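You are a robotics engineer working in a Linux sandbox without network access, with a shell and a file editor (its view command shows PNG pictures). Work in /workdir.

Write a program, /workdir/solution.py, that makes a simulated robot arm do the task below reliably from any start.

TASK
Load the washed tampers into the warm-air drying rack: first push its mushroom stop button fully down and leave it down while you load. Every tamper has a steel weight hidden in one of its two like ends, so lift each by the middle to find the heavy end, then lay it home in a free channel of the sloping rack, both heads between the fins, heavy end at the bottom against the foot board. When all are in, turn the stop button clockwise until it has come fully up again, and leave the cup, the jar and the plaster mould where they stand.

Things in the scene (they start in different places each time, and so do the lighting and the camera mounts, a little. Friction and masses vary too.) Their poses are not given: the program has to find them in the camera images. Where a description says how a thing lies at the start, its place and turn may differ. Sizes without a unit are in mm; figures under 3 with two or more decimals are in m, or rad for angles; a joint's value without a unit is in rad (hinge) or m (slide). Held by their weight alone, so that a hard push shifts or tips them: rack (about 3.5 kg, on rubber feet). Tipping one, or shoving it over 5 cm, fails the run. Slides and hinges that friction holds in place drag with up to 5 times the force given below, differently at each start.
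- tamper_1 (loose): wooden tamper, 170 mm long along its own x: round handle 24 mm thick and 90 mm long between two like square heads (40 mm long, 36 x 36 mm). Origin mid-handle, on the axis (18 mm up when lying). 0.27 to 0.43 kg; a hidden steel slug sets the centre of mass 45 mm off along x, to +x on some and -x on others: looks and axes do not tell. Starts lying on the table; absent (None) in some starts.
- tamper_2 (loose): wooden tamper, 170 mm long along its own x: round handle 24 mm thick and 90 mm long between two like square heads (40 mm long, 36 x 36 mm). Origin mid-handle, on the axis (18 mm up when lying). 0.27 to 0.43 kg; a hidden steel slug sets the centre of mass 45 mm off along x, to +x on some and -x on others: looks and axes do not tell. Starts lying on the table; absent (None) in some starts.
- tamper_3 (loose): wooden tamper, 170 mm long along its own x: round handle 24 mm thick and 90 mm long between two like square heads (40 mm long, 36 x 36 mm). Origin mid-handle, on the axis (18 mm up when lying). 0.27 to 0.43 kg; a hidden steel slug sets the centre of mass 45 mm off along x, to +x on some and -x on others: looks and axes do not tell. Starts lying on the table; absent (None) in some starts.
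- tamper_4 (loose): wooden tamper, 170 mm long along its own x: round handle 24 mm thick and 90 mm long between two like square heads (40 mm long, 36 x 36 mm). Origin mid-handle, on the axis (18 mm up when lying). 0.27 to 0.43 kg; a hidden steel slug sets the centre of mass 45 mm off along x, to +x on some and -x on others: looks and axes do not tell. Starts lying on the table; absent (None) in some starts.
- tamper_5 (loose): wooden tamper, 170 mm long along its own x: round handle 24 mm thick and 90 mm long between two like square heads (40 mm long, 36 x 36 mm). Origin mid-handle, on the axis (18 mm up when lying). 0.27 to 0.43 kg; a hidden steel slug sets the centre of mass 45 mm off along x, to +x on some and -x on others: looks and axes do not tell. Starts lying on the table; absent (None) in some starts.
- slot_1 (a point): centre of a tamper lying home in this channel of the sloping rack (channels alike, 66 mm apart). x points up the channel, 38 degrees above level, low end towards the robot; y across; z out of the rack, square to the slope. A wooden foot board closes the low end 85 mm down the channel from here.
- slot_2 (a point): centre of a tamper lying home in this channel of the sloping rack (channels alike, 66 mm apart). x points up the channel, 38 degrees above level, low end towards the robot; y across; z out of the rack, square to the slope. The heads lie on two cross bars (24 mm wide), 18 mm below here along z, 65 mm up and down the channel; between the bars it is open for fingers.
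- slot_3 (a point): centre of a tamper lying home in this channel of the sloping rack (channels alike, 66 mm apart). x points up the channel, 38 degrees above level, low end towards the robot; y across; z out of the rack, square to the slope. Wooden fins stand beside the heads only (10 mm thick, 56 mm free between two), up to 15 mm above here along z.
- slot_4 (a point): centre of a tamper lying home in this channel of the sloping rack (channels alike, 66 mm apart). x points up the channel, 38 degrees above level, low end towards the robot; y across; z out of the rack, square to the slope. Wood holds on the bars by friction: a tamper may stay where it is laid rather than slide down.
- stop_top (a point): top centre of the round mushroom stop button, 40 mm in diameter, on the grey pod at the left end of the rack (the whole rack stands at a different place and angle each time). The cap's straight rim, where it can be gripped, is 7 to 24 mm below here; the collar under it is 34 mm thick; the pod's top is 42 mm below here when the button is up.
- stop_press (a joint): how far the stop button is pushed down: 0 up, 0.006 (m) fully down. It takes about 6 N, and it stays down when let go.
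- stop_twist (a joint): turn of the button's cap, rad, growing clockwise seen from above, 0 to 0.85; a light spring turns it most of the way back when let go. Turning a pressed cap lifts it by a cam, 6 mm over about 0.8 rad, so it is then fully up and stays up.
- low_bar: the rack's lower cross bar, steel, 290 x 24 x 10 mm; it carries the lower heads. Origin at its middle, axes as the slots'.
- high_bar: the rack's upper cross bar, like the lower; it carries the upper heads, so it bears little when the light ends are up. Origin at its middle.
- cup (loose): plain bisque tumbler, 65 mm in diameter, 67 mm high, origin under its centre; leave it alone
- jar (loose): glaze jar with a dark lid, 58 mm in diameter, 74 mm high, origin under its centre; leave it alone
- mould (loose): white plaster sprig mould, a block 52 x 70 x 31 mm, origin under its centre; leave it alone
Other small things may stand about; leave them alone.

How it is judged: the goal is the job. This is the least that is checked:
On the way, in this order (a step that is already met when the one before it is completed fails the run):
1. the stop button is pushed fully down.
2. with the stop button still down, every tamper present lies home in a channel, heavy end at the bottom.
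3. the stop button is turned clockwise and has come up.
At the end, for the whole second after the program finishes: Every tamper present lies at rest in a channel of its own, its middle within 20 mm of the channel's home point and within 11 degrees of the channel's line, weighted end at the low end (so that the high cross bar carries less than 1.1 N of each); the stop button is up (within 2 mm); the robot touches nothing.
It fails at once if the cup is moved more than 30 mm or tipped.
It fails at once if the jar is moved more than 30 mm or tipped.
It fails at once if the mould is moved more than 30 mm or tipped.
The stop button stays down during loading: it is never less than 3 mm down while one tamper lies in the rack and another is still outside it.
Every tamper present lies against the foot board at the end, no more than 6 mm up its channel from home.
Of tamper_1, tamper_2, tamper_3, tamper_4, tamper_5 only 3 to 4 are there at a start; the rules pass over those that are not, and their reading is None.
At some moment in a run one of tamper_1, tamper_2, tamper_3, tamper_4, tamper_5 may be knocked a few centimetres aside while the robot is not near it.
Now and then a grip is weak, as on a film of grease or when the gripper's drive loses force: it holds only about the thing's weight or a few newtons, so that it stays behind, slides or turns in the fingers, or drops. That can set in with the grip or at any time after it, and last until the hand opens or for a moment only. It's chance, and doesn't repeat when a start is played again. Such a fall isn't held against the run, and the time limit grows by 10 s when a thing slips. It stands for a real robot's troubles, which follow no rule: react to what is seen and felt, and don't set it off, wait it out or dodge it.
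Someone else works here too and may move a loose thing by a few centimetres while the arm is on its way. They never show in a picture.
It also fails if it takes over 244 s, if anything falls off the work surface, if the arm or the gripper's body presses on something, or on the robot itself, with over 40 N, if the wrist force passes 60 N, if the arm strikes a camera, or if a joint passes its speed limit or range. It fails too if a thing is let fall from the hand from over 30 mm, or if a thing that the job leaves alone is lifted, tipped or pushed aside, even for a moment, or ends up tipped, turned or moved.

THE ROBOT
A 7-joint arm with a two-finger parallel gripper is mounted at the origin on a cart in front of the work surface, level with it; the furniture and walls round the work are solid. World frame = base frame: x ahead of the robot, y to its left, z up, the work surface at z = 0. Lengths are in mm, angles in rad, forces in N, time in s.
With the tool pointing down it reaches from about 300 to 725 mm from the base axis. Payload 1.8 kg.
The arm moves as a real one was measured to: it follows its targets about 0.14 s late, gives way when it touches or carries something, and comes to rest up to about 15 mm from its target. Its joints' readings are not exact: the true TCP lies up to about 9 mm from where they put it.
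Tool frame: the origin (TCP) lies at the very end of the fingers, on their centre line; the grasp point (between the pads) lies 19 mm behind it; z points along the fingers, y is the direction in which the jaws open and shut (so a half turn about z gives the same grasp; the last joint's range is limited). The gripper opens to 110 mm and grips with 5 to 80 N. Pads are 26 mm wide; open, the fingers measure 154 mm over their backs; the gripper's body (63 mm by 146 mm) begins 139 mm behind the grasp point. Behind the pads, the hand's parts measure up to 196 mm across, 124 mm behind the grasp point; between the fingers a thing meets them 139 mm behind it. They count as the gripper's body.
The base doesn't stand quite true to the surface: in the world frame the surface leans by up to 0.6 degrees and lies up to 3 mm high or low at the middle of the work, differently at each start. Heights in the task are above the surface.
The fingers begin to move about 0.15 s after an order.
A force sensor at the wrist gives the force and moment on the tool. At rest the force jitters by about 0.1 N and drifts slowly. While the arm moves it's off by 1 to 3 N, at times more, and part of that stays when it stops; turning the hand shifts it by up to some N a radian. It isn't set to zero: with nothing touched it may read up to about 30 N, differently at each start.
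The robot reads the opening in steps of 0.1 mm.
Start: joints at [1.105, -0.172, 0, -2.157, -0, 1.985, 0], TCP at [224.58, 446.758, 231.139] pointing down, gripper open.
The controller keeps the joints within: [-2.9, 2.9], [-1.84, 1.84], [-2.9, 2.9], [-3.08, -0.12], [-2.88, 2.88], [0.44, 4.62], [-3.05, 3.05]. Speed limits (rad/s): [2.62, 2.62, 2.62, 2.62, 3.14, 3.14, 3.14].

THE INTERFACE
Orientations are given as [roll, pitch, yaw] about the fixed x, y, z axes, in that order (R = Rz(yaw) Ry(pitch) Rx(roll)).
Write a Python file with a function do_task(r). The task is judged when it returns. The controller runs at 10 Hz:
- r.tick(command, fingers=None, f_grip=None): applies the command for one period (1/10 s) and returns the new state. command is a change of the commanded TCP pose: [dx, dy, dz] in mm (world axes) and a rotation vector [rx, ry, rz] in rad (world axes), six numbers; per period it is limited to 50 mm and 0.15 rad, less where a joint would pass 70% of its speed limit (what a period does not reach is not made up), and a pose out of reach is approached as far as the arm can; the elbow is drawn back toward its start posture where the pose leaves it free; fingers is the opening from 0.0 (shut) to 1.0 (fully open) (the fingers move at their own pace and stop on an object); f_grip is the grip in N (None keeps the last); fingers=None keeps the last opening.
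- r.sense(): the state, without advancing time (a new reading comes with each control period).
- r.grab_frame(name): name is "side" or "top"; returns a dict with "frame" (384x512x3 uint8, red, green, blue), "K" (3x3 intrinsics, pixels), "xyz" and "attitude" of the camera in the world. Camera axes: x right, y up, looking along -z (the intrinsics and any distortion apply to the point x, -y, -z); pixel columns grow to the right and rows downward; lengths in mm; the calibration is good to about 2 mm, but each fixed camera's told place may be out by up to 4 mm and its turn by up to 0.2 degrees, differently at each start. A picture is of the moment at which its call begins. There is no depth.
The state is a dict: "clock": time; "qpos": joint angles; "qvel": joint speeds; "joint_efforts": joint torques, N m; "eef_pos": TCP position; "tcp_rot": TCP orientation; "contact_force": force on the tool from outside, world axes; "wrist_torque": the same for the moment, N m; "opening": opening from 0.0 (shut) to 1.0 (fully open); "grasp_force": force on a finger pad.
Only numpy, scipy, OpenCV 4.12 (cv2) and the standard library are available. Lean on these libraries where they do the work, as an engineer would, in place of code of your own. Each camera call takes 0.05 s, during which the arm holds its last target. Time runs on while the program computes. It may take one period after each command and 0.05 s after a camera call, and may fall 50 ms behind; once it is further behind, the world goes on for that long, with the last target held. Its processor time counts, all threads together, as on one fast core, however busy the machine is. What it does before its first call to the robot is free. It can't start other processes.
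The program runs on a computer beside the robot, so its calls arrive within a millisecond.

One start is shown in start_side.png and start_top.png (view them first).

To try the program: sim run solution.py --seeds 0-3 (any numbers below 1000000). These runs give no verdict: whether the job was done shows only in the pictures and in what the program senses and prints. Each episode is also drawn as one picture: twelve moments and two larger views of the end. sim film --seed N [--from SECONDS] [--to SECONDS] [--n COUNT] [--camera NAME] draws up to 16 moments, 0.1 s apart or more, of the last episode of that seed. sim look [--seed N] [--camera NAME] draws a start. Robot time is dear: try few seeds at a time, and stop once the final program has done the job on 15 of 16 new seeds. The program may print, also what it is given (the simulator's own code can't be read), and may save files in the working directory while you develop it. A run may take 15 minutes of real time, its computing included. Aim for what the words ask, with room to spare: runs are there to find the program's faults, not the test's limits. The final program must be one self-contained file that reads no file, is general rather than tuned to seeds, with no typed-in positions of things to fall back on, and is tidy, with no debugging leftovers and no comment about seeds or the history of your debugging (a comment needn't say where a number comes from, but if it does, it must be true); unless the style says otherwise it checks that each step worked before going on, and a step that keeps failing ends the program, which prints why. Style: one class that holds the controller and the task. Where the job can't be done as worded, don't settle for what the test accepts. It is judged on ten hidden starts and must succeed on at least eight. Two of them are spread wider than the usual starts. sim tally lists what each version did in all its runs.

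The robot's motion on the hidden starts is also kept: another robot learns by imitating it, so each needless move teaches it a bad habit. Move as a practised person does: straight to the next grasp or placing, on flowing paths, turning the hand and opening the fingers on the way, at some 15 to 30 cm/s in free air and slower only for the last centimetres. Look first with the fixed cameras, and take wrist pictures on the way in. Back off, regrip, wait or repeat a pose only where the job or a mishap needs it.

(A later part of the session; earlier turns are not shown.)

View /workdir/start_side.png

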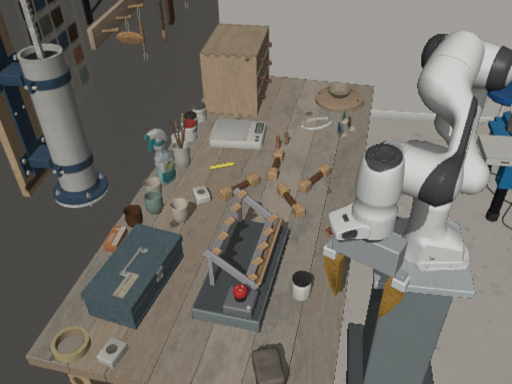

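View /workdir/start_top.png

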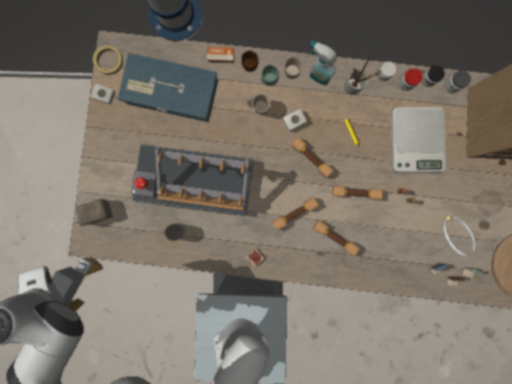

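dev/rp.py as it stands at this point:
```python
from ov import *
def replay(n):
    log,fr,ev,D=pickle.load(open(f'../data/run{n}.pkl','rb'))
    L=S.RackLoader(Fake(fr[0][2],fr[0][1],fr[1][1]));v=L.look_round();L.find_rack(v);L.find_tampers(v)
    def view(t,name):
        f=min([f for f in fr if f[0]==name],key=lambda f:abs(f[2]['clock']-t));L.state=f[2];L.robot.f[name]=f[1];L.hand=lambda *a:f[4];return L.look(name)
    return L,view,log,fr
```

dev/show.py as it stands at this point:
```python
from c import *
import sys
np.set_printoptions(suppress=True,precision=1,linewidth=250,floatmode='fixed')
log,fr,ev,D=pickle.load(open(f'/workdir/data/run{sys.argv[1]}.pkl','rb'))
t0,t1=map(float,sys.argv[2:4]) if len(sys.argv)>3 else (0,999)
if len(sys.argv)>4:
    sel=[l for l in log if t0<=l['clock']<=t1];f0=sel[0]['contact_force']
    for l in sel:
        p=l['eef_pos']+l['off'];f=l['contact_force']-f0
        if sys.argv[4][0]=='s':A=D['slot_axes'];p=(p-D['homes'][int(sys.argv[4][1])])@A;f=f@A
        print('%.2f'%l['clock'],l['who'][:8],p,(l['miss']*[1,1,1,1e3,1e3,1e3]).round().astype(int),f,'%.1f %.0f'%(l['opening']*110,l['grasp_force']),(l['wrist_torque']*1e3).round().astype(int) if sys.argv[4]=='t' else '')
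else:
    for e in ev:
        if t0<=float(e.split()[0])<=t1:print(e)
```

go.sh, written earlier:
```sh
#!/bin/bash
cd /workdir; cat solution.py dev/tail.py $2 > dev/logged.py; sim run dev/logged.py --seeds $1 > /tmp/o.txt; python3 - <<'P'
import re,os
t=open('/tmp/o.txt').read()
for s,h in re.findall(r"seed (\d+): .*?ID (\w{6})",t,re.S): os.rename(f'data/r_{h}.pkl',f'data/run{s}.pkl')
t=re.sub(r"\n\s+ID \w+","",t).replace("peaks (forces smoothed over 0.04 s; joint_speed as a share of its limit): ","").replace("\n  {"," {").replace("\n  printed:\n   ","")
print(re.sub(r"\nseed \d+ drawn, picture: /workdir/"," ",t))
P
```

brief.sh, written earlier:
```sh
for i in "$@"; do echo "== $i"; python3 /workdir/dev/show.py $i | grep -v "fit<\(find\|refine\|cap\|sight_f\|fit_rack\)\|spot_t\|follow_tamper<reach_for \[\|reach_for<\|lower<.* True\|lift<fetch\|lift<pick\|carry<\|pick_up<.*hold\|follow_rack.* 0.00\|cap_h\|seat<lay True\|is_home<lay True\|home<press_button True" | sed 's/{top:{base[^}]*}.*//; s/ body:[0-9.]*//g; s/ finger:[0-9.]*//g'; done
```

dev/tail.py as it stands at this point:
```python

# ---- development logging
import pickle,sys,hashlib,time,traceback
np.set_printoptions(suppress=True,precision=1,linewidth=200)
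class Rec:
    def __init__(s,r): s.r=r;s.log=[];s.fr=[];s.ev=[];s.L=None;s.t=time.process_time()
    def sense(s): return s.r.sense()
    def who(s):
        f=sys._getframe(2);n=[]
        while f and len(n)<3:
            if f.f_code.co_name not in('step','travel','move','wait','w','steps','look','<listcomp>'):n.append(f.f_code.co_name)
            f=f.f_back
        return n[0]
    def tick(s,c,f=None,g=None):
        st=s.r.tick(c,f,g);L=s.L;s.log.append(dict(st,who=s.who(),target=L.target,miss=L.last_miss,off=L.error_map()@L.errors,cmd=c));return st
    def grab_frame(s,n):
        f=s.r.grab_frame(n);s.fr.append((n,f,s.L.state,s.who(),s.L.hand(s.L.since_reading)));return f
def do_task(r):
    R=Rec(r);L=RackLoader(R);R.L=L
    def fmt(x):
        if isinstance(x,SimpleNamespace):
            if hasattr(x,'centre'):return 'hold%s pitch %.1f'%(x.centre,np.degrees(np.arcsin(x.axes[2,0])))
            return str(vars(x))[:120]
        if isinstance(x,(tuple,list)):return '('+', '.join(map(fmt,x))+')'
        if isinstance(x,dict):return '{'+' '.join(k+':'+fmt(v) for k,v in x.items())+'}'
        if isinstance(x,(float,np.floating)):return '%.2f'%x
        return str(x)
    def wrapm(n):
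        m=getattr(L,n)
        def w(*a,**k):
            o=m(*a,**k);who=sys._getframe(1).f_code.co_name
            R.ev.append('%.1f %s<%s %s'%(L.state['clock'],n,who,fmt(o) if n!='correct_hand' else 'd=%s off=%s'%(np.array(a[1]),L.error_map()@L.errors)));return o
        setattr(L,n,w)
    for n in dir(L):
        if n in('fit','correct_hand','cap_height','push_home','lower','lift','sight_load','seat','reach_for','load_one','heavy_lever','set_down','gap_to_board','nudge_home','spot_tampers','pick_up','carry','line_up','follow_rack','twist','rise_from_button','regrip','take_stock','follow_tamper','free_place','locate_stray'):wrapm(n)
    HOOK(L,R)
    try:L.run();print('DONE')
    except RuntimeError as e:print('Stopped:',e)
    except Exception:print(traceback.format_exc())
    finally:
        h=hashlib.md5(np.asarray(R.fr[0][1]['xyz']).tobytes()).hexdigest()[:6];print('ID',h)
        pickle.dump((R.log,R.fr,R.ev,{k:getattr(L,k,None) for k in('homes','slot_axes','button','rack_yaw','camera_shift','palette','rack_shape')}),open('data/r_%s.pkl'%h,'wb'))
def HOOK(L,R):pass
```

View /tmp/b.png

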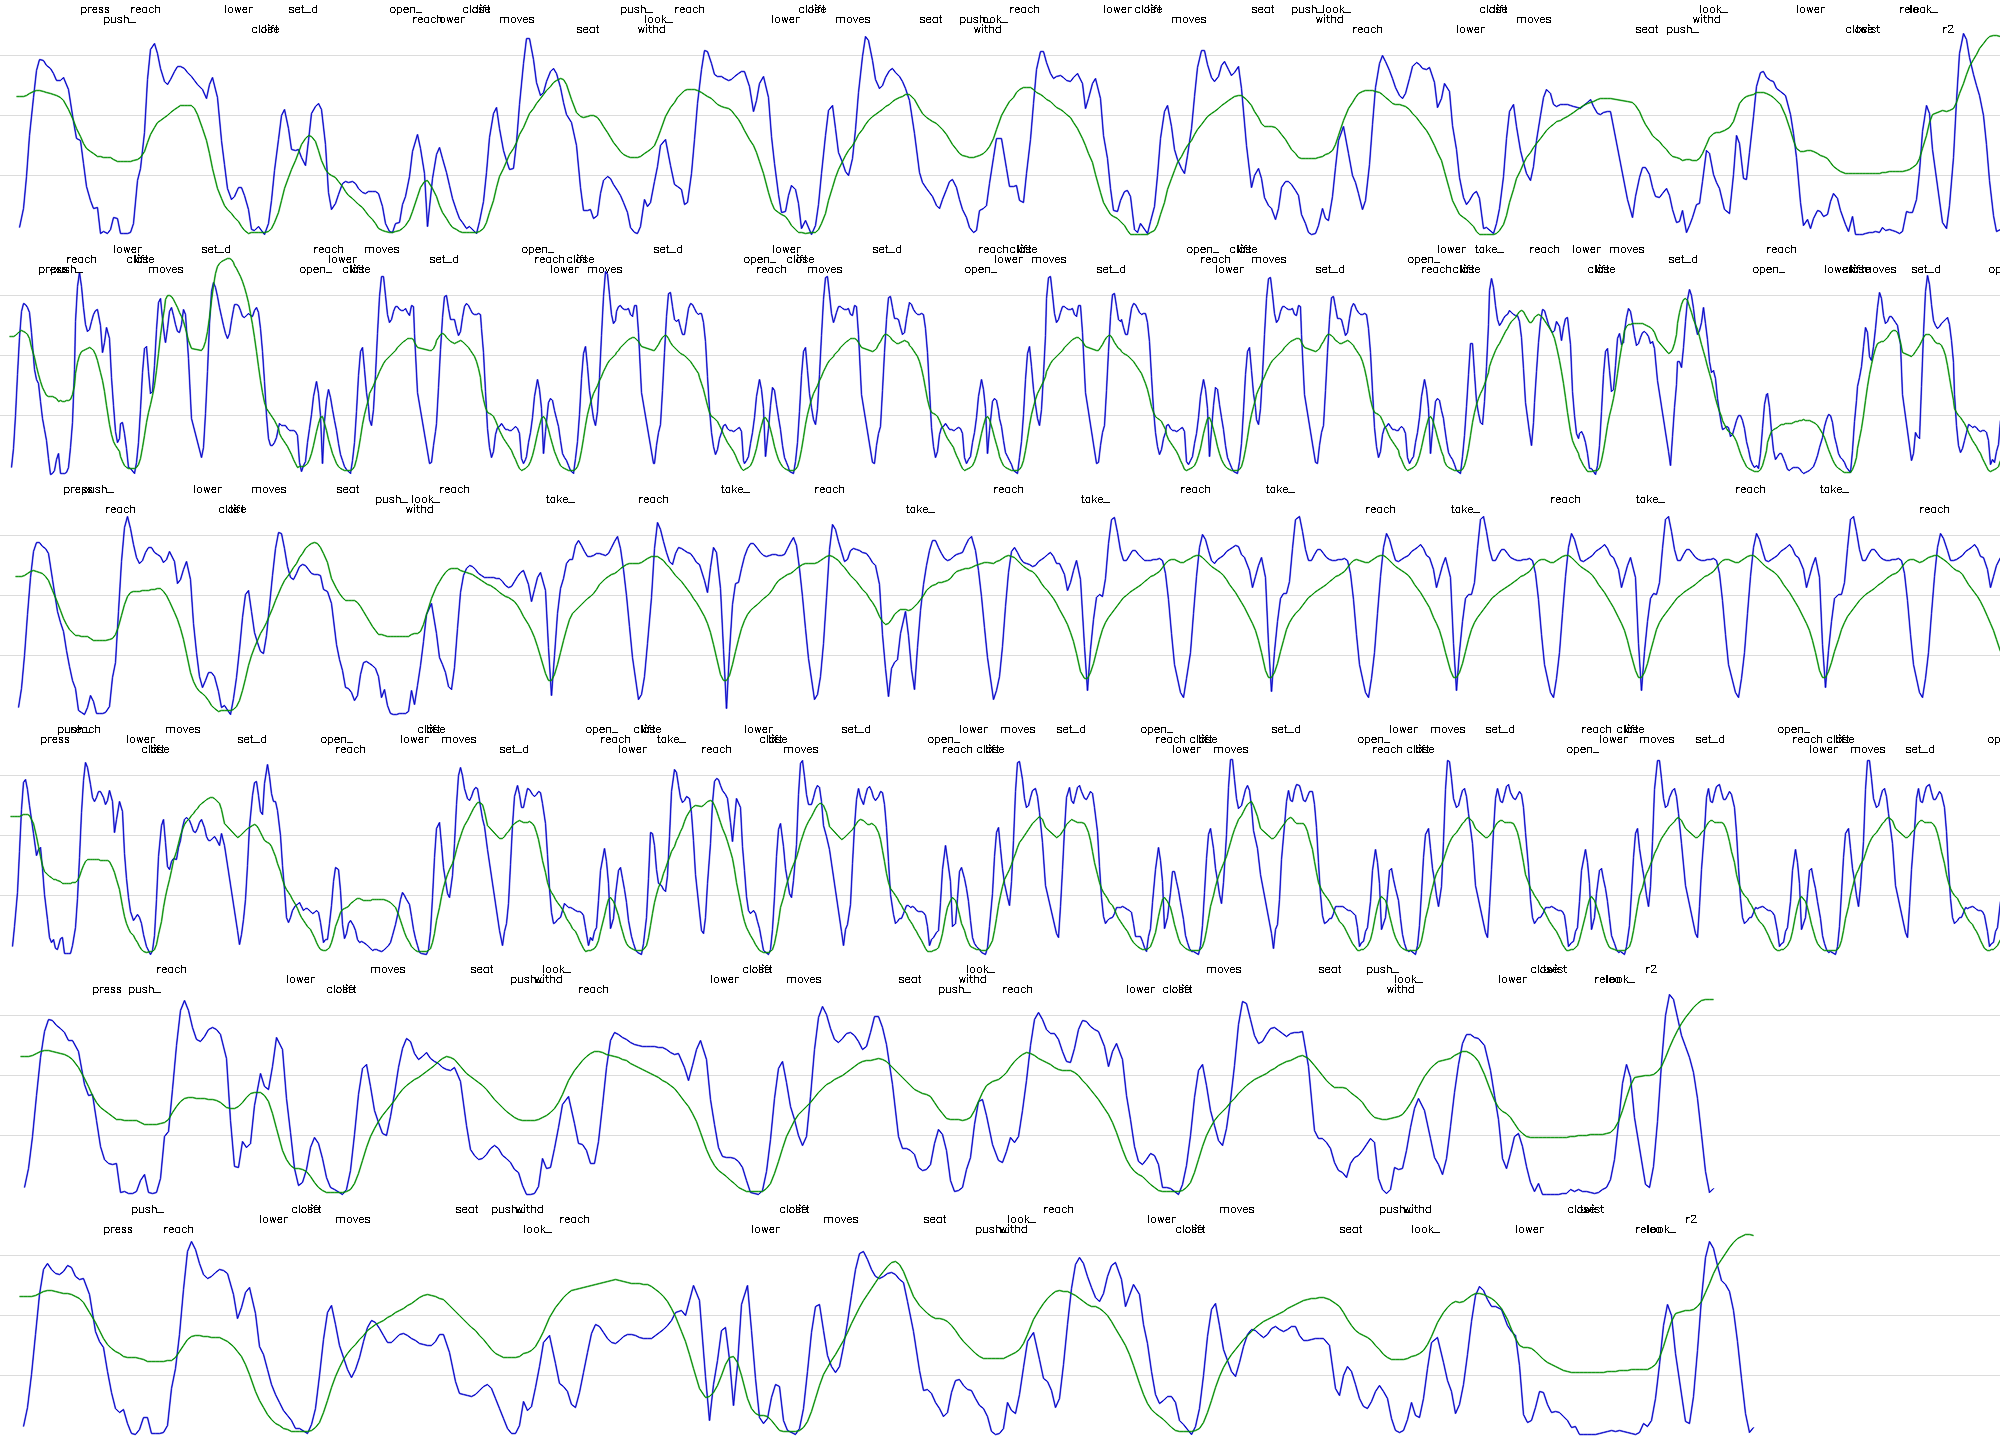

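```bash
cd /workdir/dev; sed -i "s/'rise_from_button',//" tail.py; cat > d1.py <<'E'
from rp import *
r1=[];r2=[]
for n,t in((6,9.6),(8,10.2),(7,10.8)):
    L,view,log,fr=replay(n);print(n,{k:S.tints(np.float32(c)).round(1) for k,c in L.palette['top'].items() if k in('head','wood','handle')})
    v=view(t,'top');sh=S.placed(S.TAMPER,S.attitude(v.hand),v.hand[:3]-15*S.attitude(v.hand)[:,2]);r1.append(overlay(v,sh,7,12))
    for s in sh[3:]:
        u=S.project(v,s[1].mean(0)).round().astype(int);print(S.tints(v.image[u[1]-2:u[1]+3,u[0]]).round(1).tolist())
L,view,log,fr=replay(7);L.loaded=[0];sh=[x for s in L.lying for x in S.tamper_shape(s)];v=view(17.9,'side');r1.append(overlay(v,sh,5,12))
for s in L.lying:print(s,L.refine_tamper([v],s),L.share_in_sight(v,s))
for n in(5,9,10):
    L,view,log,fr=replay(n)
    for t in(0,999):
        v=view(t,'side');r2.append(overlay(v,L.rack_shape[-2:],8,2))
        u=S.project(v,np.r_[L.rack[:2],0]+S.turn(S.UP*L.rack_yaw)@[-62,227,80]).round().astype(int);w=v.image[u[1]-5:u[1]+6,u[0]-5:u[0]+6].min(2);w=np.clip(w-(w.max()+np.median(w))/2,0,None)
        print(n,t,'cap %.1f'%L.cap_height(v),'lamp row %.2f'%((w.sum(1)@np.arange(11))/w.sum()))
sheet([r1,r2])
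E
python3 d1.py; python3 show.py 7 17 18; python3 show.py 5 7.4 8.6 t;python3 show.py 10 14 20 | grep -v "fit<"|cut -c1-150;python3 show.py 6 74 78 | grep -v "fit<"|cut -c1-150
```

View /tmp/a.png

```text
6 {'wood': array([ 6.2,  3.4, 14.4], dtype=float32), 'head': array([ 4.8,  1.1, 15.1], dtype=float32), 'handle': array([ 7.6,  5.5, 13.3], dtype=float32)}
[[0.699999988079071, 0.4000000059604645, 15.100000381469727], [0.5, 0.30000001192092896, 15.199999809265137], [0.30000001192092896, 0.20000000298023224, 15.100000381469727], [0.10000000149011612, 0.0, 15.0], [-0.10000000149011612, -0.10000000149011612, 14.699999809265137]]
[[6.599999904632568, 3.4000000953674316, 15.0], [6.800000190734863, 3.700000047683716, 14.899999618530273], [6.599999904632568, 3.5999999046325684, 14.899999618530273], [6.599999904632568, 3.5, 15.0], [6.599999904632568, 3.5, 15.0]]
8 {'wood': array([ 7.6,  4.3, 14.7], dtype=float32), 'head': array([ 5.7,  1.2, 15.4], dtype=float32), 'handle': array([11.9,  9.1, 13. ], dtype=float32)}
[[7.199999809265137, 3.0999999046325684, 15.199999809265137], [6.699999809265137, 2.200000047683716, 15.399999618530273], [6.699999809265137, 2.5, 15.399999618530273], [7.099999904632568, 2.799999952316284, 15.399999618530273], [7.400000095367432, 3.0999999046325684, 15.300000190734863]]
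[[17.0, 7.599999904632568, 13.600000381469727], [16.100000381469727, 7.199999809265137, 13.699999809265137], [16.299999237060547, 7.400000095367432, 13.600000381469727], [16.299999237060547, 7.400000095367432, 13.600000381469727], [16.100000381469727, 7.300000190734863, 13.800000190734863]]
7 {'wood': array([ 7.3,  4. , 14.2], dtype=float32), 'head': array([ 6.7,  2.8, 15.1], dtype=float32), 'handle': array([11.3,  8.4, 12.6], dtype=float32)}
[[7.5, 3.799999952316284, 14.600000381469727], [7.400000095367432, 3.5, 14.899999618530273], [7.5, 3.700000047683716, 15.0], [7.699999809265137, 4.0, 14.899999618530273], [7.800000190734863, 4.300000190734863, 14.899999618530273]]
[[16.600000381469727, 6.599999904632568, 13.600000381469727], [16.799999237060547, 6.800000190734863, 13.5], [16.799999237060547, 6.900000095367432, 13.300000190734863], [16.100000381469727, 6.900000095367432, 13.100000381469727], [13.699999809265137, 6.099999904632568, 13.399999618530273]]
[ 569.25 -391.22   14.77    2.04    0.  ] (array([ 568.95, -390.29,   14.77,    2.03,    0.  ]), True) 1.0
[ 304.12 -322.97   14.77    0.06    0.  ] (array([ 304.39, -321.89,   14.77,    0.07,    0.  ]), False) 1.0
[ 664.34 -161.37   14.77    1.19    0.  ] (array([ 673.62, -164.06,   14.77,    1.6 ,    0.  ]), False) 1.0
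5 0 cap -15.3 lamp row 4.80
5 999 cap -16.3 lamp row 4.79
9 0 cap -14.5 lamp row 5.15
9 999 cap -16.3 lamp row 5.12
10 0 cap -14.7 lamp row 4.75
10 999 cap -15.6 lamp row 4.73
17.3 fit<refine_tamper ([ 0.5  1.1 -0. ], {side:{head:0.99 handle:0.37}})
17.3 spot_tampers<follow_tamper ([ 576.  -408.    14.8    2.1    0. ], [ 292.  -328.    14.8    0.1    0. ])
17.3 fit<refine_tamper ([12.6  5.8 -0. ], {side:{head:0.99 handle:0.37}})
17.3 follow_tamper<reach_for [ 304.6 -322.2   14.8    0.1    0. ]
17.9 fit<sight_fingers ([ 0.2 -0.9], {side:{finger:1.00 body:0.91}})
17.9 correct_hand<sight_fingers d=[ 0.2 -0.9] off=[-2.7 -2.4 -5.5]
17.9 fit<refine_tamper ([0.3 1.1 0. ], {side:{head:0.99 handle:0.00}})
17.9 spot_tampers<follow_tamper ([ 576.  -404.    14.8    2.1    0. ])
17.9 follow_tamper<reach_for None
17.9 reach_for<fetch None
7.49 close [ 655.3 -125.2   -1.2] [ 0  0  0 -8  1  3] [0.0 0.0 0.0] 52.0 1 [-754   49   17]
7.59 close [ 655.7 -124.6   -1.3] [ -1   0  -1 -10   3   4] [0.3 0.3 0.8] 43.0 1 [-413 -121    6]
7.69 close [ 656.6 -123.5   -1.3] [ -1  -1  -1 -10   4   5] [-0.8 -0.2  2.0] 20.1 71 [-775  108   20]
7.89 lift [ 656.7 -123.4   -1.1] [ 0  0  0 -8  5  5] [-0.1  0.2 -2.8] 17.9 59 [-498  -48   44]
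7.99 lift [ 657.4 -122.3    0.4] [ 0  0  0 -3  4  3] [ 0.5  0.6 -5.1] 17.9 58 [-450 -167   30]
8.09 lift [ 657.9 -120.4    5.8] [-1 -1  0 -1  4  1] [ 0.7  0.6 -5.2] 17.9 58 [-342 -149   19]
8.19 lift [ 658.8 -119.3   16.5] [-1 -3  2  0  1 -1] [ 1.1  1.4 -7.5] 17.2 70 [-336 -385    9]
8.29 lift [ 659.6 -119.6   32.3] [-2 -4  4 -1 -1 -1] [ 1.4  2.0 -6.5] 17.2 70 [-363 -403    2]
8.39 lift [ 660.0 -121.0   52.2] [-3 -4  4 -2 -1 -1] [ 0.5  0.8 -7.3] 17.2 70 [-404 -410   -9]
8.49 lift [ 659.7 -122.6   73.0] [-4 -2  2 -2  0 -1] [ 0.6  1.2 -5.3] 17.2 70 [-435 -381    1]
8.59 set_down [ 658.9 -123.5   90.6] [-3 -1 -1 -3  2  0] [ 1.1  2.6 -5.0] 17.2 70 [-453 -374   -1]
16.9 follow_tamper<reach_for [ 668.  -263.7   15.6    2.8    0. ]
17.3 correct_hand<sight_fingers d=[ 3.1 -1.9] off=[-3.7  2.9 -5.5]
17.3 follow_tamper<reach_for [ 706.3 -265.1   15.6    2.7    0. ]
17.5 follow_tamper<reach_for [ 706.3 -265.1   15.6    2.7    0. ]
18.5 correct_hand<sight_fingers d=[ 0.4 -1. ] off=[-3.8  3.4 -6. ]
18.5 follow_tamper<reach_for [ 706.3 -265.1   15.6    2.7    0. ]
18.7 reach_for<fetch ([ 706.3 -265.1   15.6    2.7    0. ], {'pose': array([ 706.3, -265.1,   -0.4,    0. ,    0. ,   -0.4]), 'opening': 52, 'thicknes
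19.4 lower<pick_up True
74.2 lower<pick_up True
75.2 heavy_lever<lift 13.32
75.2 lift<pick_up hold[  0.3  -0.  -14.3] pitch 0.0
75.2 pick_up<fetch hold[  0.3  -0.  -14.3] pitch 0.0
78.0 follow_rack<take_stock 0.00
78.0 spot_tampers<survey ([ 336.  -288.    16.4    0.8    0. ], [ 580.  -268.    16.4    2.9    0. ], [ 556.  -148.    16.4    1.3    0. ])
78.0 take_stock<load_next None
```

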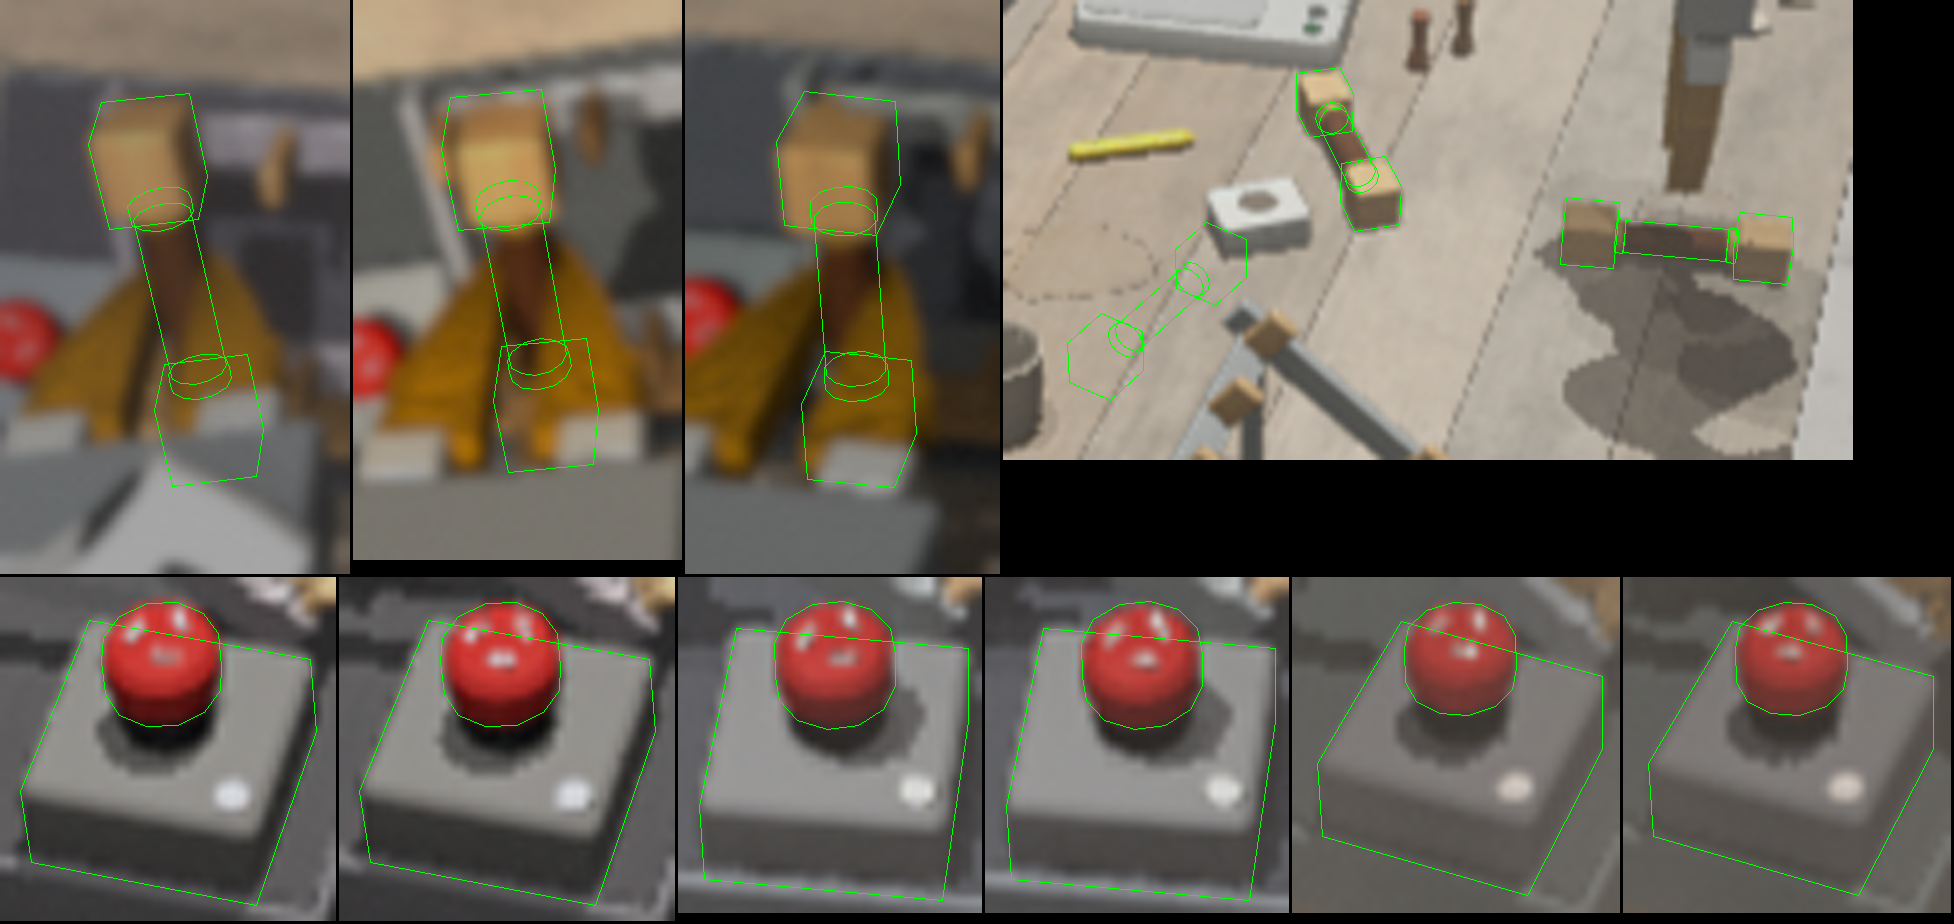

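```bash
cd /workdir; wc -l solution.py; sed -n 1,480p solution.py
```

```bash
cd /workdir; sed -n 480,900p solution.py
```

```bash
cd /workdir; sed -n 900,1400p solution.py
```

```bash
cd /workdir/dev; cat go.sh tail.py brief.sh rp.py ov.py ed.py hook_cap.py; ls . ../data; cd ..; sim tally
```

```text
1321 solution.py
"""Load the tampers into the drying rack, heavy end down, with the stop button held down.

Lengths are in mm, angles in rad, forces in N.  A hand pose is (x, y, z, swing_x, swing_y, yaw):
the tool points down, is turned by yaw (not wrapped, so it also says which way round the last
joint goes) and is then swung about a level axis.  A tamper's spot is (x, y, z, yaw, incline).
Places are kept in the frame the cameras see; the error of the arm's own readings is estimated
from sightings of the fingers.
"""
from itertools import chain, product
from types import SimpleNamespace

import cv2
import numpy as np
from scipy.interpolate import BSpline
from scipy.optimize import approx_fprime, least_squares
from scipy.spatial import cKDTree
from scipy.spatial.transform import Rotation

cv2.setNumThreads(1)

UP = np.array([0.0, 0.0, 1.0])
TOOL_DOWN = np.diag([1.0, -1.0, -1.0])

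# Arm: modified Denavit-Hartenberg rows (a, d, sine of the twist), and its motion.
LINKS = [(0, 333, 0), (0, 0, -1), (0, 316, 1), (82.5, 0, 1), (-82.5, 384, -1), (0, 0, 1), (88, 0, 1)]
TOOL_LENGTH = 348.3
WRIST_REACH = (200.0, 712.0)    # least and greatest distance from shoulder to wrist
FULL_OPENING = 110.0
PERIOD = 0.1
CAMERA_TIME = 0.05
LAGS = (0.14, 0.13, 0.16, 0.14, 0.14, 0.14)
JOINT_SPEED = 1.5
WRIST_RANGE = 2.7           # how far a grasp may turn the last joint
SPEED = 270.0
TURN_SPEED = 1.3
ACCELERATION = 520.0
CREEP = 35.0
SAG = 10.0                  # what the arm gives on taking up a tamper
SENSOR_ARM = 330.0          # from the wrist sensor to the fingertips
HAND_MOMENT = 2320.0        # N mm that the hand's own weight adds per rad of tilt
HAND_INERTIA = 0.275        # N mm per mm/s^2 of sideways acceleration

# Rack: origin on the table under the middle of the four slots, x level along them, y to the left.
SLOPE = np.radians(38)
SLOT_HEIGHT = 134.0
CHANNELS = (99.0, 33.0, -33.0, -99.0)
BUTTON = np.array([-35.7, 200.0, 124.3])
BUTTON_TRAVEL = 6.0
TWIST = 1.0                 # a little past the cap's end stop
HOVER = (42.0, 66.0)        # up the channel and out of the rack, where the held tamper is looked at

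# Gripping.
GRIP_FORCE = 70.0
GRIP_DEPTH = 16.0           # from the fingertips back to the handle's axis
AXIS_HEIGHT = 18.0
RELEASE_OPENING = 45.0
TAMPER_WEIGHT = 3.4
TRIES = 4
TIME_LIMIT = 225.0

BLUR = {"top": 1.15, "side": 0.6}
SUBPIXELS = 4
CELL = 4.0
MATERIALS = ("base", "steel", "wood", "pod", "cap", "head", "handle", "finger", "body")


# ---------------------------------------------------------------- geometry

def turn(vector):
    return Rotation.from_rotvec(vector).as_matrix()


def attitude(pose):
    return turn([pose[3], pose[4], 0]) @ turn(UP * pose[5]) @ TOOL_DOWN


def make_pose(position, rotation, near_yaw):
    """Pose of a tool frame, its yaw taken within half a turn of near_yaw."""
    axis = np.cross(-UP, rotation[:, 2])
    swing = axis / np.sinc(np.arccos(np.clip(-rotation[2, 2], -1, 1)) / np.pi)
    heading = turn(-swing) @ rotation[:, 0]
    yaw = near_yaw + wrap(np.arctan2(heading[1], heading[0]) - near_yaw)
    return np.r_[position, swing[:2], yaw]


def shifted(pose, vector):
    return np.r_[pose[:3] + vector, pose[3:]]


def pose_change(start, end):
    spin = Rotation.from_matrix(attitude(end) @ attitude(start).T).as_rotvec()
    return np.r_[end[:3] - start[:3], spin]


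def wrap(angle, period=2 * np.pi):
    return (angle + period / 2) % period - period / 2


def joint_frames(joints):
    """Origins and axes of the seven joints."""
    frame, origins, axes = np.eye(4), [], []
    for (a, d, twist), angle in zip(LINKS, joints):
        c, s, flat = np.cos(angle), np.sin(angle), 1 - abs(twist)
        frame = frame @ [[c, -s, 0, a], [s * flat, c * flat, -twist, -twist * d],
                         [s * twist, c * twist, flat, flat * d], [0, 0, 0, 1]]
        origins.append(frame[:3, 3])
        axes.append(frame[:3, 2])
    return np.array(origins), np.array(axes)


def in_reach(pose):
    """Whether the arm, elbow up, can fold or stretch far enough for a pose."""
    axis = attitude(pose)[:, 2]
    flange = pose[:3] - TOOL_LENGTH * axis - LINKS[0][1] * UP
    along = flange @ axis
    return WRIST_REACH[0] < np.hypot(along, np.sqrt(flange @ flange - along ** 2) - LINKS[6][0]) < WRIST_REACH[1]


def steady_moment(readings, weight):
    """The moment in a run of wrist readings, less what comes of the hand's tilt and acceleration."""
    times, moments, axes, speeds = map(np.array, zip(*readings))
    accelerations = np.gradient(speeds, times, axis=0)
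    loads = (HAND_MOMENT + SENSOR_ARM * weight) * UP + (HAND_INERTIA + SENSOR_ARM * weight / 9810) * accelerations
    return np.mean((moments - np.cross(loads, axes))[1:-1], axis=0)


def azimuth(place):
    return np.arctan2(place[1], place[0])


def spot_axes(spot):
    return turn(UP * spot[3]) @ turn([0, -spot[4], 0])


def apart(spot, other):
    return np.linalg.norm(spot[:2] - other[:2])


# ---------------------------------------------------------------- shapes
# A shape is a list of convex solids, each (material, corners).

def box(xs, ys, zs):
    return np.array(list(product(xs, ys, zs)), float)


def placed(shape, rotation, position):
    return [(material, corners @ rotation.T + position) for material, corners in shape]


def rings(sections):
    """Corners of a round solid about z, from (radius, z) pairs."""
    angles = np.arange(12) * np.pi / 6
    return np.array([(r * np.cos(a), r * np.sin(a), z) for r, z in sections for a in angles])


def hand_shape(opening):
    shape = [("body", box((-32, 32), (-73, 73), (-230, -158)))]
    for side in (-1, 1):
        inner = opening / 2
        cuts = [box((-half, half), (side * inner, side * (inner + thick)), (-back,))
                for back, half, thick in FINGER]
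        shape += [("finger", np.vstack(pair)) for pair in zip(cuts, cuts[1:])]
        shape.append(("body", box((-16, 16), (side * (inner + 8), side * (inner + 43)), (-158, -FINGER[-1][0]))))
    return shape


def rack_shape():
    fins = [("wood", box((x - 9, x + 9), (y - 5, y + 5), (-18, 15)))
            for y in range(-132, 133, 66) for x in (-65, 65)]
    bars = [("steel", box((x - 12, x + 12), (-138, 138), (-28, -18))) for x in (-65, 65)]
    right, left = [("steel", box((-87, 89), (y - 4, y + 4), (-26, -3))) for y in (-142, 142)]
    board = ("wood", box((-93, -85), (-144, 144), (-26, 20)))
    frame = placed([right, *bars, board, *fins, left], turn([0, -SLOPE, 0]), UP * SLOT_HEIGHT)
    posts = [("steel", box((62, 76), (y - 4, y + 4), (40, 165))) for y in (-142, 142)]
    return [("base", box((-101, 98), (-155, 245), (5, 40))), *posts, *frame, POD, ("cap", CAP + BUTTON)]


def on_table(shape, place):
    return placed(shape, turn(UP * place[2]), (place[0], place[1], 0))


def tamper_shape(spot):
    return placed(TAMPER, spot_axes(spot), spot[:3])


def scatter(shape, spacing):
    """Points filling the eight-cornered solids of a shape."""
    points = []
    for _, corners in shape:
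        if len(corners) == 8:
            grid = corners.reshape(2, 2, 2, 3)
            for axis in range(3):
                first, last = np.take(grid, 0, axis), np.take(grid, 1, axis)
                count = int(np.linalg.norm(last - first, axis=-1).max() / spacing) + 2
                grid = np.linspace(first, last, count, axis=axis)
            corners = grid.reshape(-1, 3)
        points.append(corners)
    return np.vstack(points)


FINGER = ((0, 12.3, 1.5), (38.5, 12.4, 22.5), (119, 12.4, 45))     # distance from the tip, half width, thickness
POD = ("pod", box((-76, 4), (164, 239), (40, 79)))
CAP = rings(((20, -24), (20, -7), (13, -1.5)))
RACK = rack_shape()
TAMPER = [("handle", rings(((12, -38), (12, 38)))[:, ::-1]),
          *[("head", rings(((13, 39 * end), (13, 45 * end)))[:, ::-1]) for end in (-1, 1)],
          *[("head", box((45 * end, 85 * end), (-18, 18), (-18, 18))) for end in (-1, 1)]]


# ---------------------------------------------------------------- pictures

def project(view, points):
    seen = (points - view.position) @ view.projection
    return seen[..., :2] / seen[..., 2:]


def tints(image):
    """Warmth, redness and brightness, each in units of about its scatter over one material.

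    Warmth and redness hardly change in a shadow, and brightness counts for little."""
    red, green, blue = image[..., 0], image[..., 1], image[..., 2]
    total = red + green + blue + 12
    return np.stack([(red - blue) / total / 0.03, (red - green) / total / 0.025, np.log(total) / 0.4], -1)


def draw(view, shape, values, window=((0, 0), (512, 384)), scale=1):
    """Silhouettes of the solids, in their order, each filled with its material's value."""
    low, high = np.array(window)
    canvas = np.zeros((*(high - low)[::-1] * scale, np.size(next(iter(values.values())))), np.uint8)
    pixels = project(view, np.vstack([corners for _, corners in shape]))
    pixels = np.round(((pixels - low + 0.5) * scale - 0.5) * 16).astype(np.int32)
    start = 0
    for material, corners in shape:
        outline = cv2.convexHull(pixels[start:start + len(corners)])
        cv2.fillConvexPoly(canvas, outline, values[material], cv2.LINE_8, 4)
        start += len(corners)
    return canvas


def silhouette(view, shape, margin=0):
    mask = draw(view, shape, {material: 1 for material, _ in shape})
    return cv2.dilate(mask, np.ones((2 * margin + 1,) * 2, np.uint8)) > 0


def regions(view, shape, usable):
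    """The pixels of each material that is in sight, away from its edges where there is room."""
    numbers = {material: k + 1 for k, material in enumerate(dict(shape))}
    labels, block = draw(view, shape, numbers)[..., 0], np.ones((3, 3), np.uint8)
    inner = (cv2.erode(labels, block) == cv2.dilate(labels, block)) & usable
    found = {material: inner & (labels == number) for material, number in numbers.items()}
    return {material: region for material, region in found.items() if np.count_nonzero(region) >= 12}


def far_first(view, shape):
    return sorted(shape, key=lambda solid: -np.sum((solid[1].mean(0) - view.position) ** 2))


def window_round(view, shape, margin):
    pixels = project(view, np.vstack([corners for _, corners in shape]))
    corners = np.clip([pixels.min(0) - margin, pixels.max(0) + margin + 1], 0, (512, 384)).astype(int)
    return corners, np.s_[corners[0, 1]:corners[1, 1], corners[0, 0]:corners[1, 0]]


def sample(view, picture, points):
    """A picture's values at an array of points."""
    pixels = project(view, points.reshape(len(points), -1, 3)).astype(np.float32)
    values = cv2.remap(np.float32(picture), pixels, None, cv2.INTER_LINEAR, borderMode=cv2.BORDER_REPLICATE)
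    return values.reshape(points.shape[:-1] + picture.shape[2:])


def plan_view(view, picture, height):
    """A picture laid on a level plane that covers the arm's reach: the places and their tints."""
    places = np.stack(np.meshgrid(np.arange(120, 880, CELL), np.arange(-720, 640, CELL), height,
                                  indexing="ij"), -1)[:, :, 0]
    return places, cv2.GaussianBlur(tints(sample(view, picture, places)), (0, 0), 0.8)


class RackLoader:
    """Controller and task."""

    def __init__(self, robot):
        self.robot = robot
        self.state = robot.sense()
        # Kalman filter on the first six joints' reading errors and a shift of the cameras' frame.
        self.errors = np.zeros(9)
        self.error_spread = np.diag(np.r_[[0.004] * 6, [3.5] * 3] ** 2)
        self.target = np.r_[self.state["eef_pos"], 0, 0, self.state["tcp_rot"][2]]
        self.history = [(self.state["clock"], self.target)]
        self.velocity = np.zeros(6)
        self.last_miss = np.zeros(6)
        self.preload = np.zeros(3)
        self.forces = [self.state["contact_force"]]
        self.camera_shift = {name: np.zeros(3) for name in BLUR}
        self.palette = {name: dict.fromkeys(MATERIALS, (120, 120, 120)) for name in BLUR}
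        self.backdrop = {}
        self.cameras = {}
        self.since_reading = 0.0
        # The scene, as the pictures show it.
        self.rack = self.rack_shape = self.homes = self.slot_axes = self.rack_yaw = self.button = self.cap_up = None
        self.axis_level = AXIS_HEIGHT
        self.count = 0
        self.button_down = False
        self.loaded = []
        self.gaps = {}
        self.unsure = False
        self.lying = []
        self.clutter = np.zeros((0, 3))
        # The grip in progress.
        self.empty_moments = []
        self.snug_opening = 0.0

    # ------------------------------------------------------------ where the hand is

    def jacobian(self):
        origins, axes = joint_frames(self.state["qpos"])
        return np.c_[np.cross(axes, self.state["eef_pos"] - origins), axes].T

    def error_map(self):
        """How the filter's errors move the TCP in the present posture."""
        return np.c_[self.jacobian()[:3, :6], np.eye(3)]

    def hand(self, later=0.0):
        """The hand's true pose at the last reading, or a moment later."""
        drift = self.jacobian() @ self.state["qvel"] * later
        rotation = turn(drift[3:]) @ Rotation.from_euler("xyz", self.state["tcp_rot"]).as_matrix()
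        return make_pose(self.state["eef_pos"] + drift[:3] + self.error_map() @ self.errors, rotation, self.target[5])

    def correct_hand(self, directions, distances, noise=1.0):
        """Take in that the hand is really further along the given directions than was thought."""
        rows = np.atleast_2d(directions) @ self.error_map()
        spread = self.error_spread + np.diag(np.r_[[0.0] * 6, [1.0] * 3])
        gain = spread @ rows.T @ np.linalg.inv(rows @ spread @ rows.T + noise ** 2 * np.eye(len(rows)))
        self.errors = self.errors + gain @ np.atleast_1d(distances)
        self.error_spread = spread - gain @ rows @ spread

    def opening(self):
        return self.state["opening"] * FULL_OPENING

    def resting_force(self):
        return np.mean(self.forces[-4:], axis=0)

    # ------------------------------------------------------------ motion

    def step(self, pose, opening=None, grip=None, yielding=()):
        """One period towards a pose, making up for the soft arm's sag and friction.

        yielding lists the directions of a contact; along them nothing is made up."""
        times, poses = zip(*self.history)
        due = [np.interp(self.state["clock"] - lag, times, column) for lag, column in zip(LAGS, np.transpose(poses))]
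        miss = pose_change(self.hand(), np.array(due))
        gain = np.interp(np.linalg.norm(self.velocity[:3]), (100, SPEED), (0.27, 0.14))
        feedback = gain * miss + 0.25 * (miss - self.last_miss)
        self.last_miss = miss
        for direction in yielding:
            feedback[:3] -= direction * (direction @ feedback[:3])
        relief = self.preload * min(1.0, 18.0 / (np.linalg.norm(self.preload) + 1e-9))
        self.preload = self.preload - relief
        command = pose_change(self.target, pose) + feedback - np.r_[relief, 0, 0, 0]
        fingers = None if opening is None else opening / FULL_OPENING
        self.state = self.robot.tick(command, fingers, grip)
        clock = self.state["clock"]
        self.history = self.history[-6:] + [(clock - PERIOD + 1e-3, self.target), (clock, pose)]
        self.forces = self.forces[-6:] + [self.state["contact_force"]]
        self.velocity = (pose - self.target) / PERIOD
        self.target = pose
        self.since_reading = 0.0

    def wait(self, periods, **orders):
        for _ in range(periods):
            self.step(self.target, **orders)

    def ease_off(self):
        """Start afresh from where a contact has stopped the hand, and let the pressure go."""
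        position = self.hand()[:3]
        self.preload = self.target[:3] - position
        self.target = np.r_[position, self.target[3:]]
        self.history = [(self.state["clock"], self.target)]
        self.velocity = np.zeros(6)
        self.last_miss = np.zeros(6)

    @staticmethod
    def curve(poses, count):
        degree = min(2, len(poses) - 1)
        knots = np.r_[[0] * degree, np.linspace(0, 1, len(poses) - degree + 1), [1] * degree]
        return BSpline(knots, np.array(poses), degree)(np.linspace(0, 1, count))

    def travel(self, poses, end_speed=0.0, speed=SPEED, true_along=None, **orders):
        """Follow a smooth curve guided by the poses, yielding the distance left after each period.

        The hand slows down while it is off its line in the direction true_along."""
        def stride(change):
            turning = np.linalg.norm(change[..., 3:], axis=-1) * SPEED / TURN_SPEED
            return (np.linalg.norm(change[..., :3], axis=-1) ** 4 + turning ** 4) ** 0.25

        now = stride(self.velocity)
        lead = [self.target + self.velocity * 0.1] if now > 2 * CREEP else []
        path = self.curve([self.target, *lead, *poses], 120)
        changes = np.diff(path, axis=0)
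        lengths = stride(changes) + 1e-6
        along = np.r_[0, np.cumsum(lengths)]
        bends = np.linalg.norm(np.diff(changes[:, :3] / lengths[:, None], axis=0), axis=1) / lengths[1:]
        limits = np.r_[speed, np.clip(np.sqrt(1.5 * ACCELERATION / (bends + 1e-9)), CREEP, speed), end_speed]
        done = 0.0
        # A move that ends at speed leaves its last fraction of a period to the next one.
        while along[-1] - done > 0.7 * PERIOD * min(now, end_speed):
            ahead = along > done
            braking = ACCELERATION * PERIOD / 2
            allowed = np.sqrt((limits[ahead] + braking) ** 2 + 2 * ACCELERATION * (along[ahead] - done)) - braking
            k = np.argmax(ahead)
            easy = JOINT_SPEED * lengths[k - 1] / (self.joint_travel(pose_change(path[k - 1], path[k])) + 1e-9)
            now = max(min(now + ACCELERATION * PERIOD, allowed.min(), speed, max(easy, 2 * CREEP)), 10.0)
            if true_along is not None:
                now = min(now, np.interp(abs(self.last_miss[:3] @ true_along), (3.5, 8), (speed, CREEP / 2)))
            done = min(done + now * PERIOD, along[-1])
            self.step(np.array([np.interp(done, along, column) for column in path.T]), **orders)
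            yield along[-1] - done

    def joint_travel(self, change):
        """The most that any of the arm's joints must turn for a small change of pose."""
        return np.abs(np.linalg.lstsq(self.jacobian(), change, rcond=None)[0][:6]).max()

    def move(self, poses, **options):
        for _ in self.travel(poses, **options):
            pass

    def rack_and_load(self):
        return self.rack_shape + [solid for channel in self.loaded for solid in tamper_shape(self.home_spot(channel))]

    @staticmethod
    def clearance(tree, points, poses):
        cloud = np.vstack([points @ attitude(pose).T + pose[:3] for pose in poses])
        return min(tree.query(cloud, distance_upper_bound=40)[0].min(), 40)

    def route(self, goal, carried=(), least_rise=30.0, least_drop=50.0):
        """The lowest arch from here down on to the goal that clears the rack and the things on the table."""
        tree = cKDTree(scatter(self.rack_and_load(), 14))
        points = scatter(hand_shape(max(self.opening(), 60 * (not carried))) + list(carried), 45)
        room = min(28, 0.9 * min(self.clearance(tree, points, [pose]) for pose in (self.target, goal)))
        cruise = min(160, 40 + 2 * apart(self.target, goal))
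        rise = max(least_rise, cruise - self.target[2])
        drop = max(least_drop, cruise - goal[2])
        for more_rise, more_drop in sorted(product((0, 45, 90, 150), repeat=2), key=sum):
            poses = [shifted(self.target, UP * (rise + more_rise)), shifted(goal, UP * (drop + more_drop)), goal]
            if self.clearance(tree, points, self.curve([self.target, *poses], 24)[1:-1]) >= room:
                break
        return poses

    # ------------------------------------------------------------ seeing

    def look(self, name):
        """A picture, with where the hand was in it and the pixels the arm may cover."""
        frame = self.robot.grab_frame(name)
        axes = Rotation.from_euler("xyz", frame["attitude"]).as_matrix() @ TOOL_DOWN
        view = SimpleNamespace(name=name, image=frame["frame"].astype(np.float32),
                               position=frame["xyz"] + self.camera_shift[name], axes=axes,
                               projection=axes @ np.transpose(frame["K"]),
                               hand=self.hand(self.since_reading), opening=self.opening())
        self.since_reading += CAMERA_TIME
        origins, _ = joint_frames(self.state["qpos"])
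        joints = [*origins[[0, 2, 3, 4, 6]], view.hand[:3] - 250 * attitude(view.hand)[:, 2]]
        ball = rings(((60, -70), (92, 0), (60, 70)))
        view.links = silhouette(view, [("arm", np.vstack([ball + a, ball + b])) for a, b in zip(joints, joints[1:])])
        view.arm = view.links | silhouette(view, placed(hand_shape(view.opening), attitude(view.hand), view.hand[:3]), 4)
        return view

    def remember(self, view):
        """Renew the camera's backdrop where the arm is not in the way."""
        self.backdrop[view.name] = np.where(view.arm[..., None], self.backdrop.get(view.name, view.image), view.image)
        self.cameras[view.name] = view
        return view

    def look_round(self):
        return [self.remember(self.look(name)) for name in ("top", "side")]

    def look_on_the_way(self, moves, within):
        """Finish a move, taking both pictures once it is within a distance of its end.

        Returns them, and by how much the rack turned out to be shifted."""
        views, moved = [], 0.0
        for left in chain(moves, (0, 0)):
```

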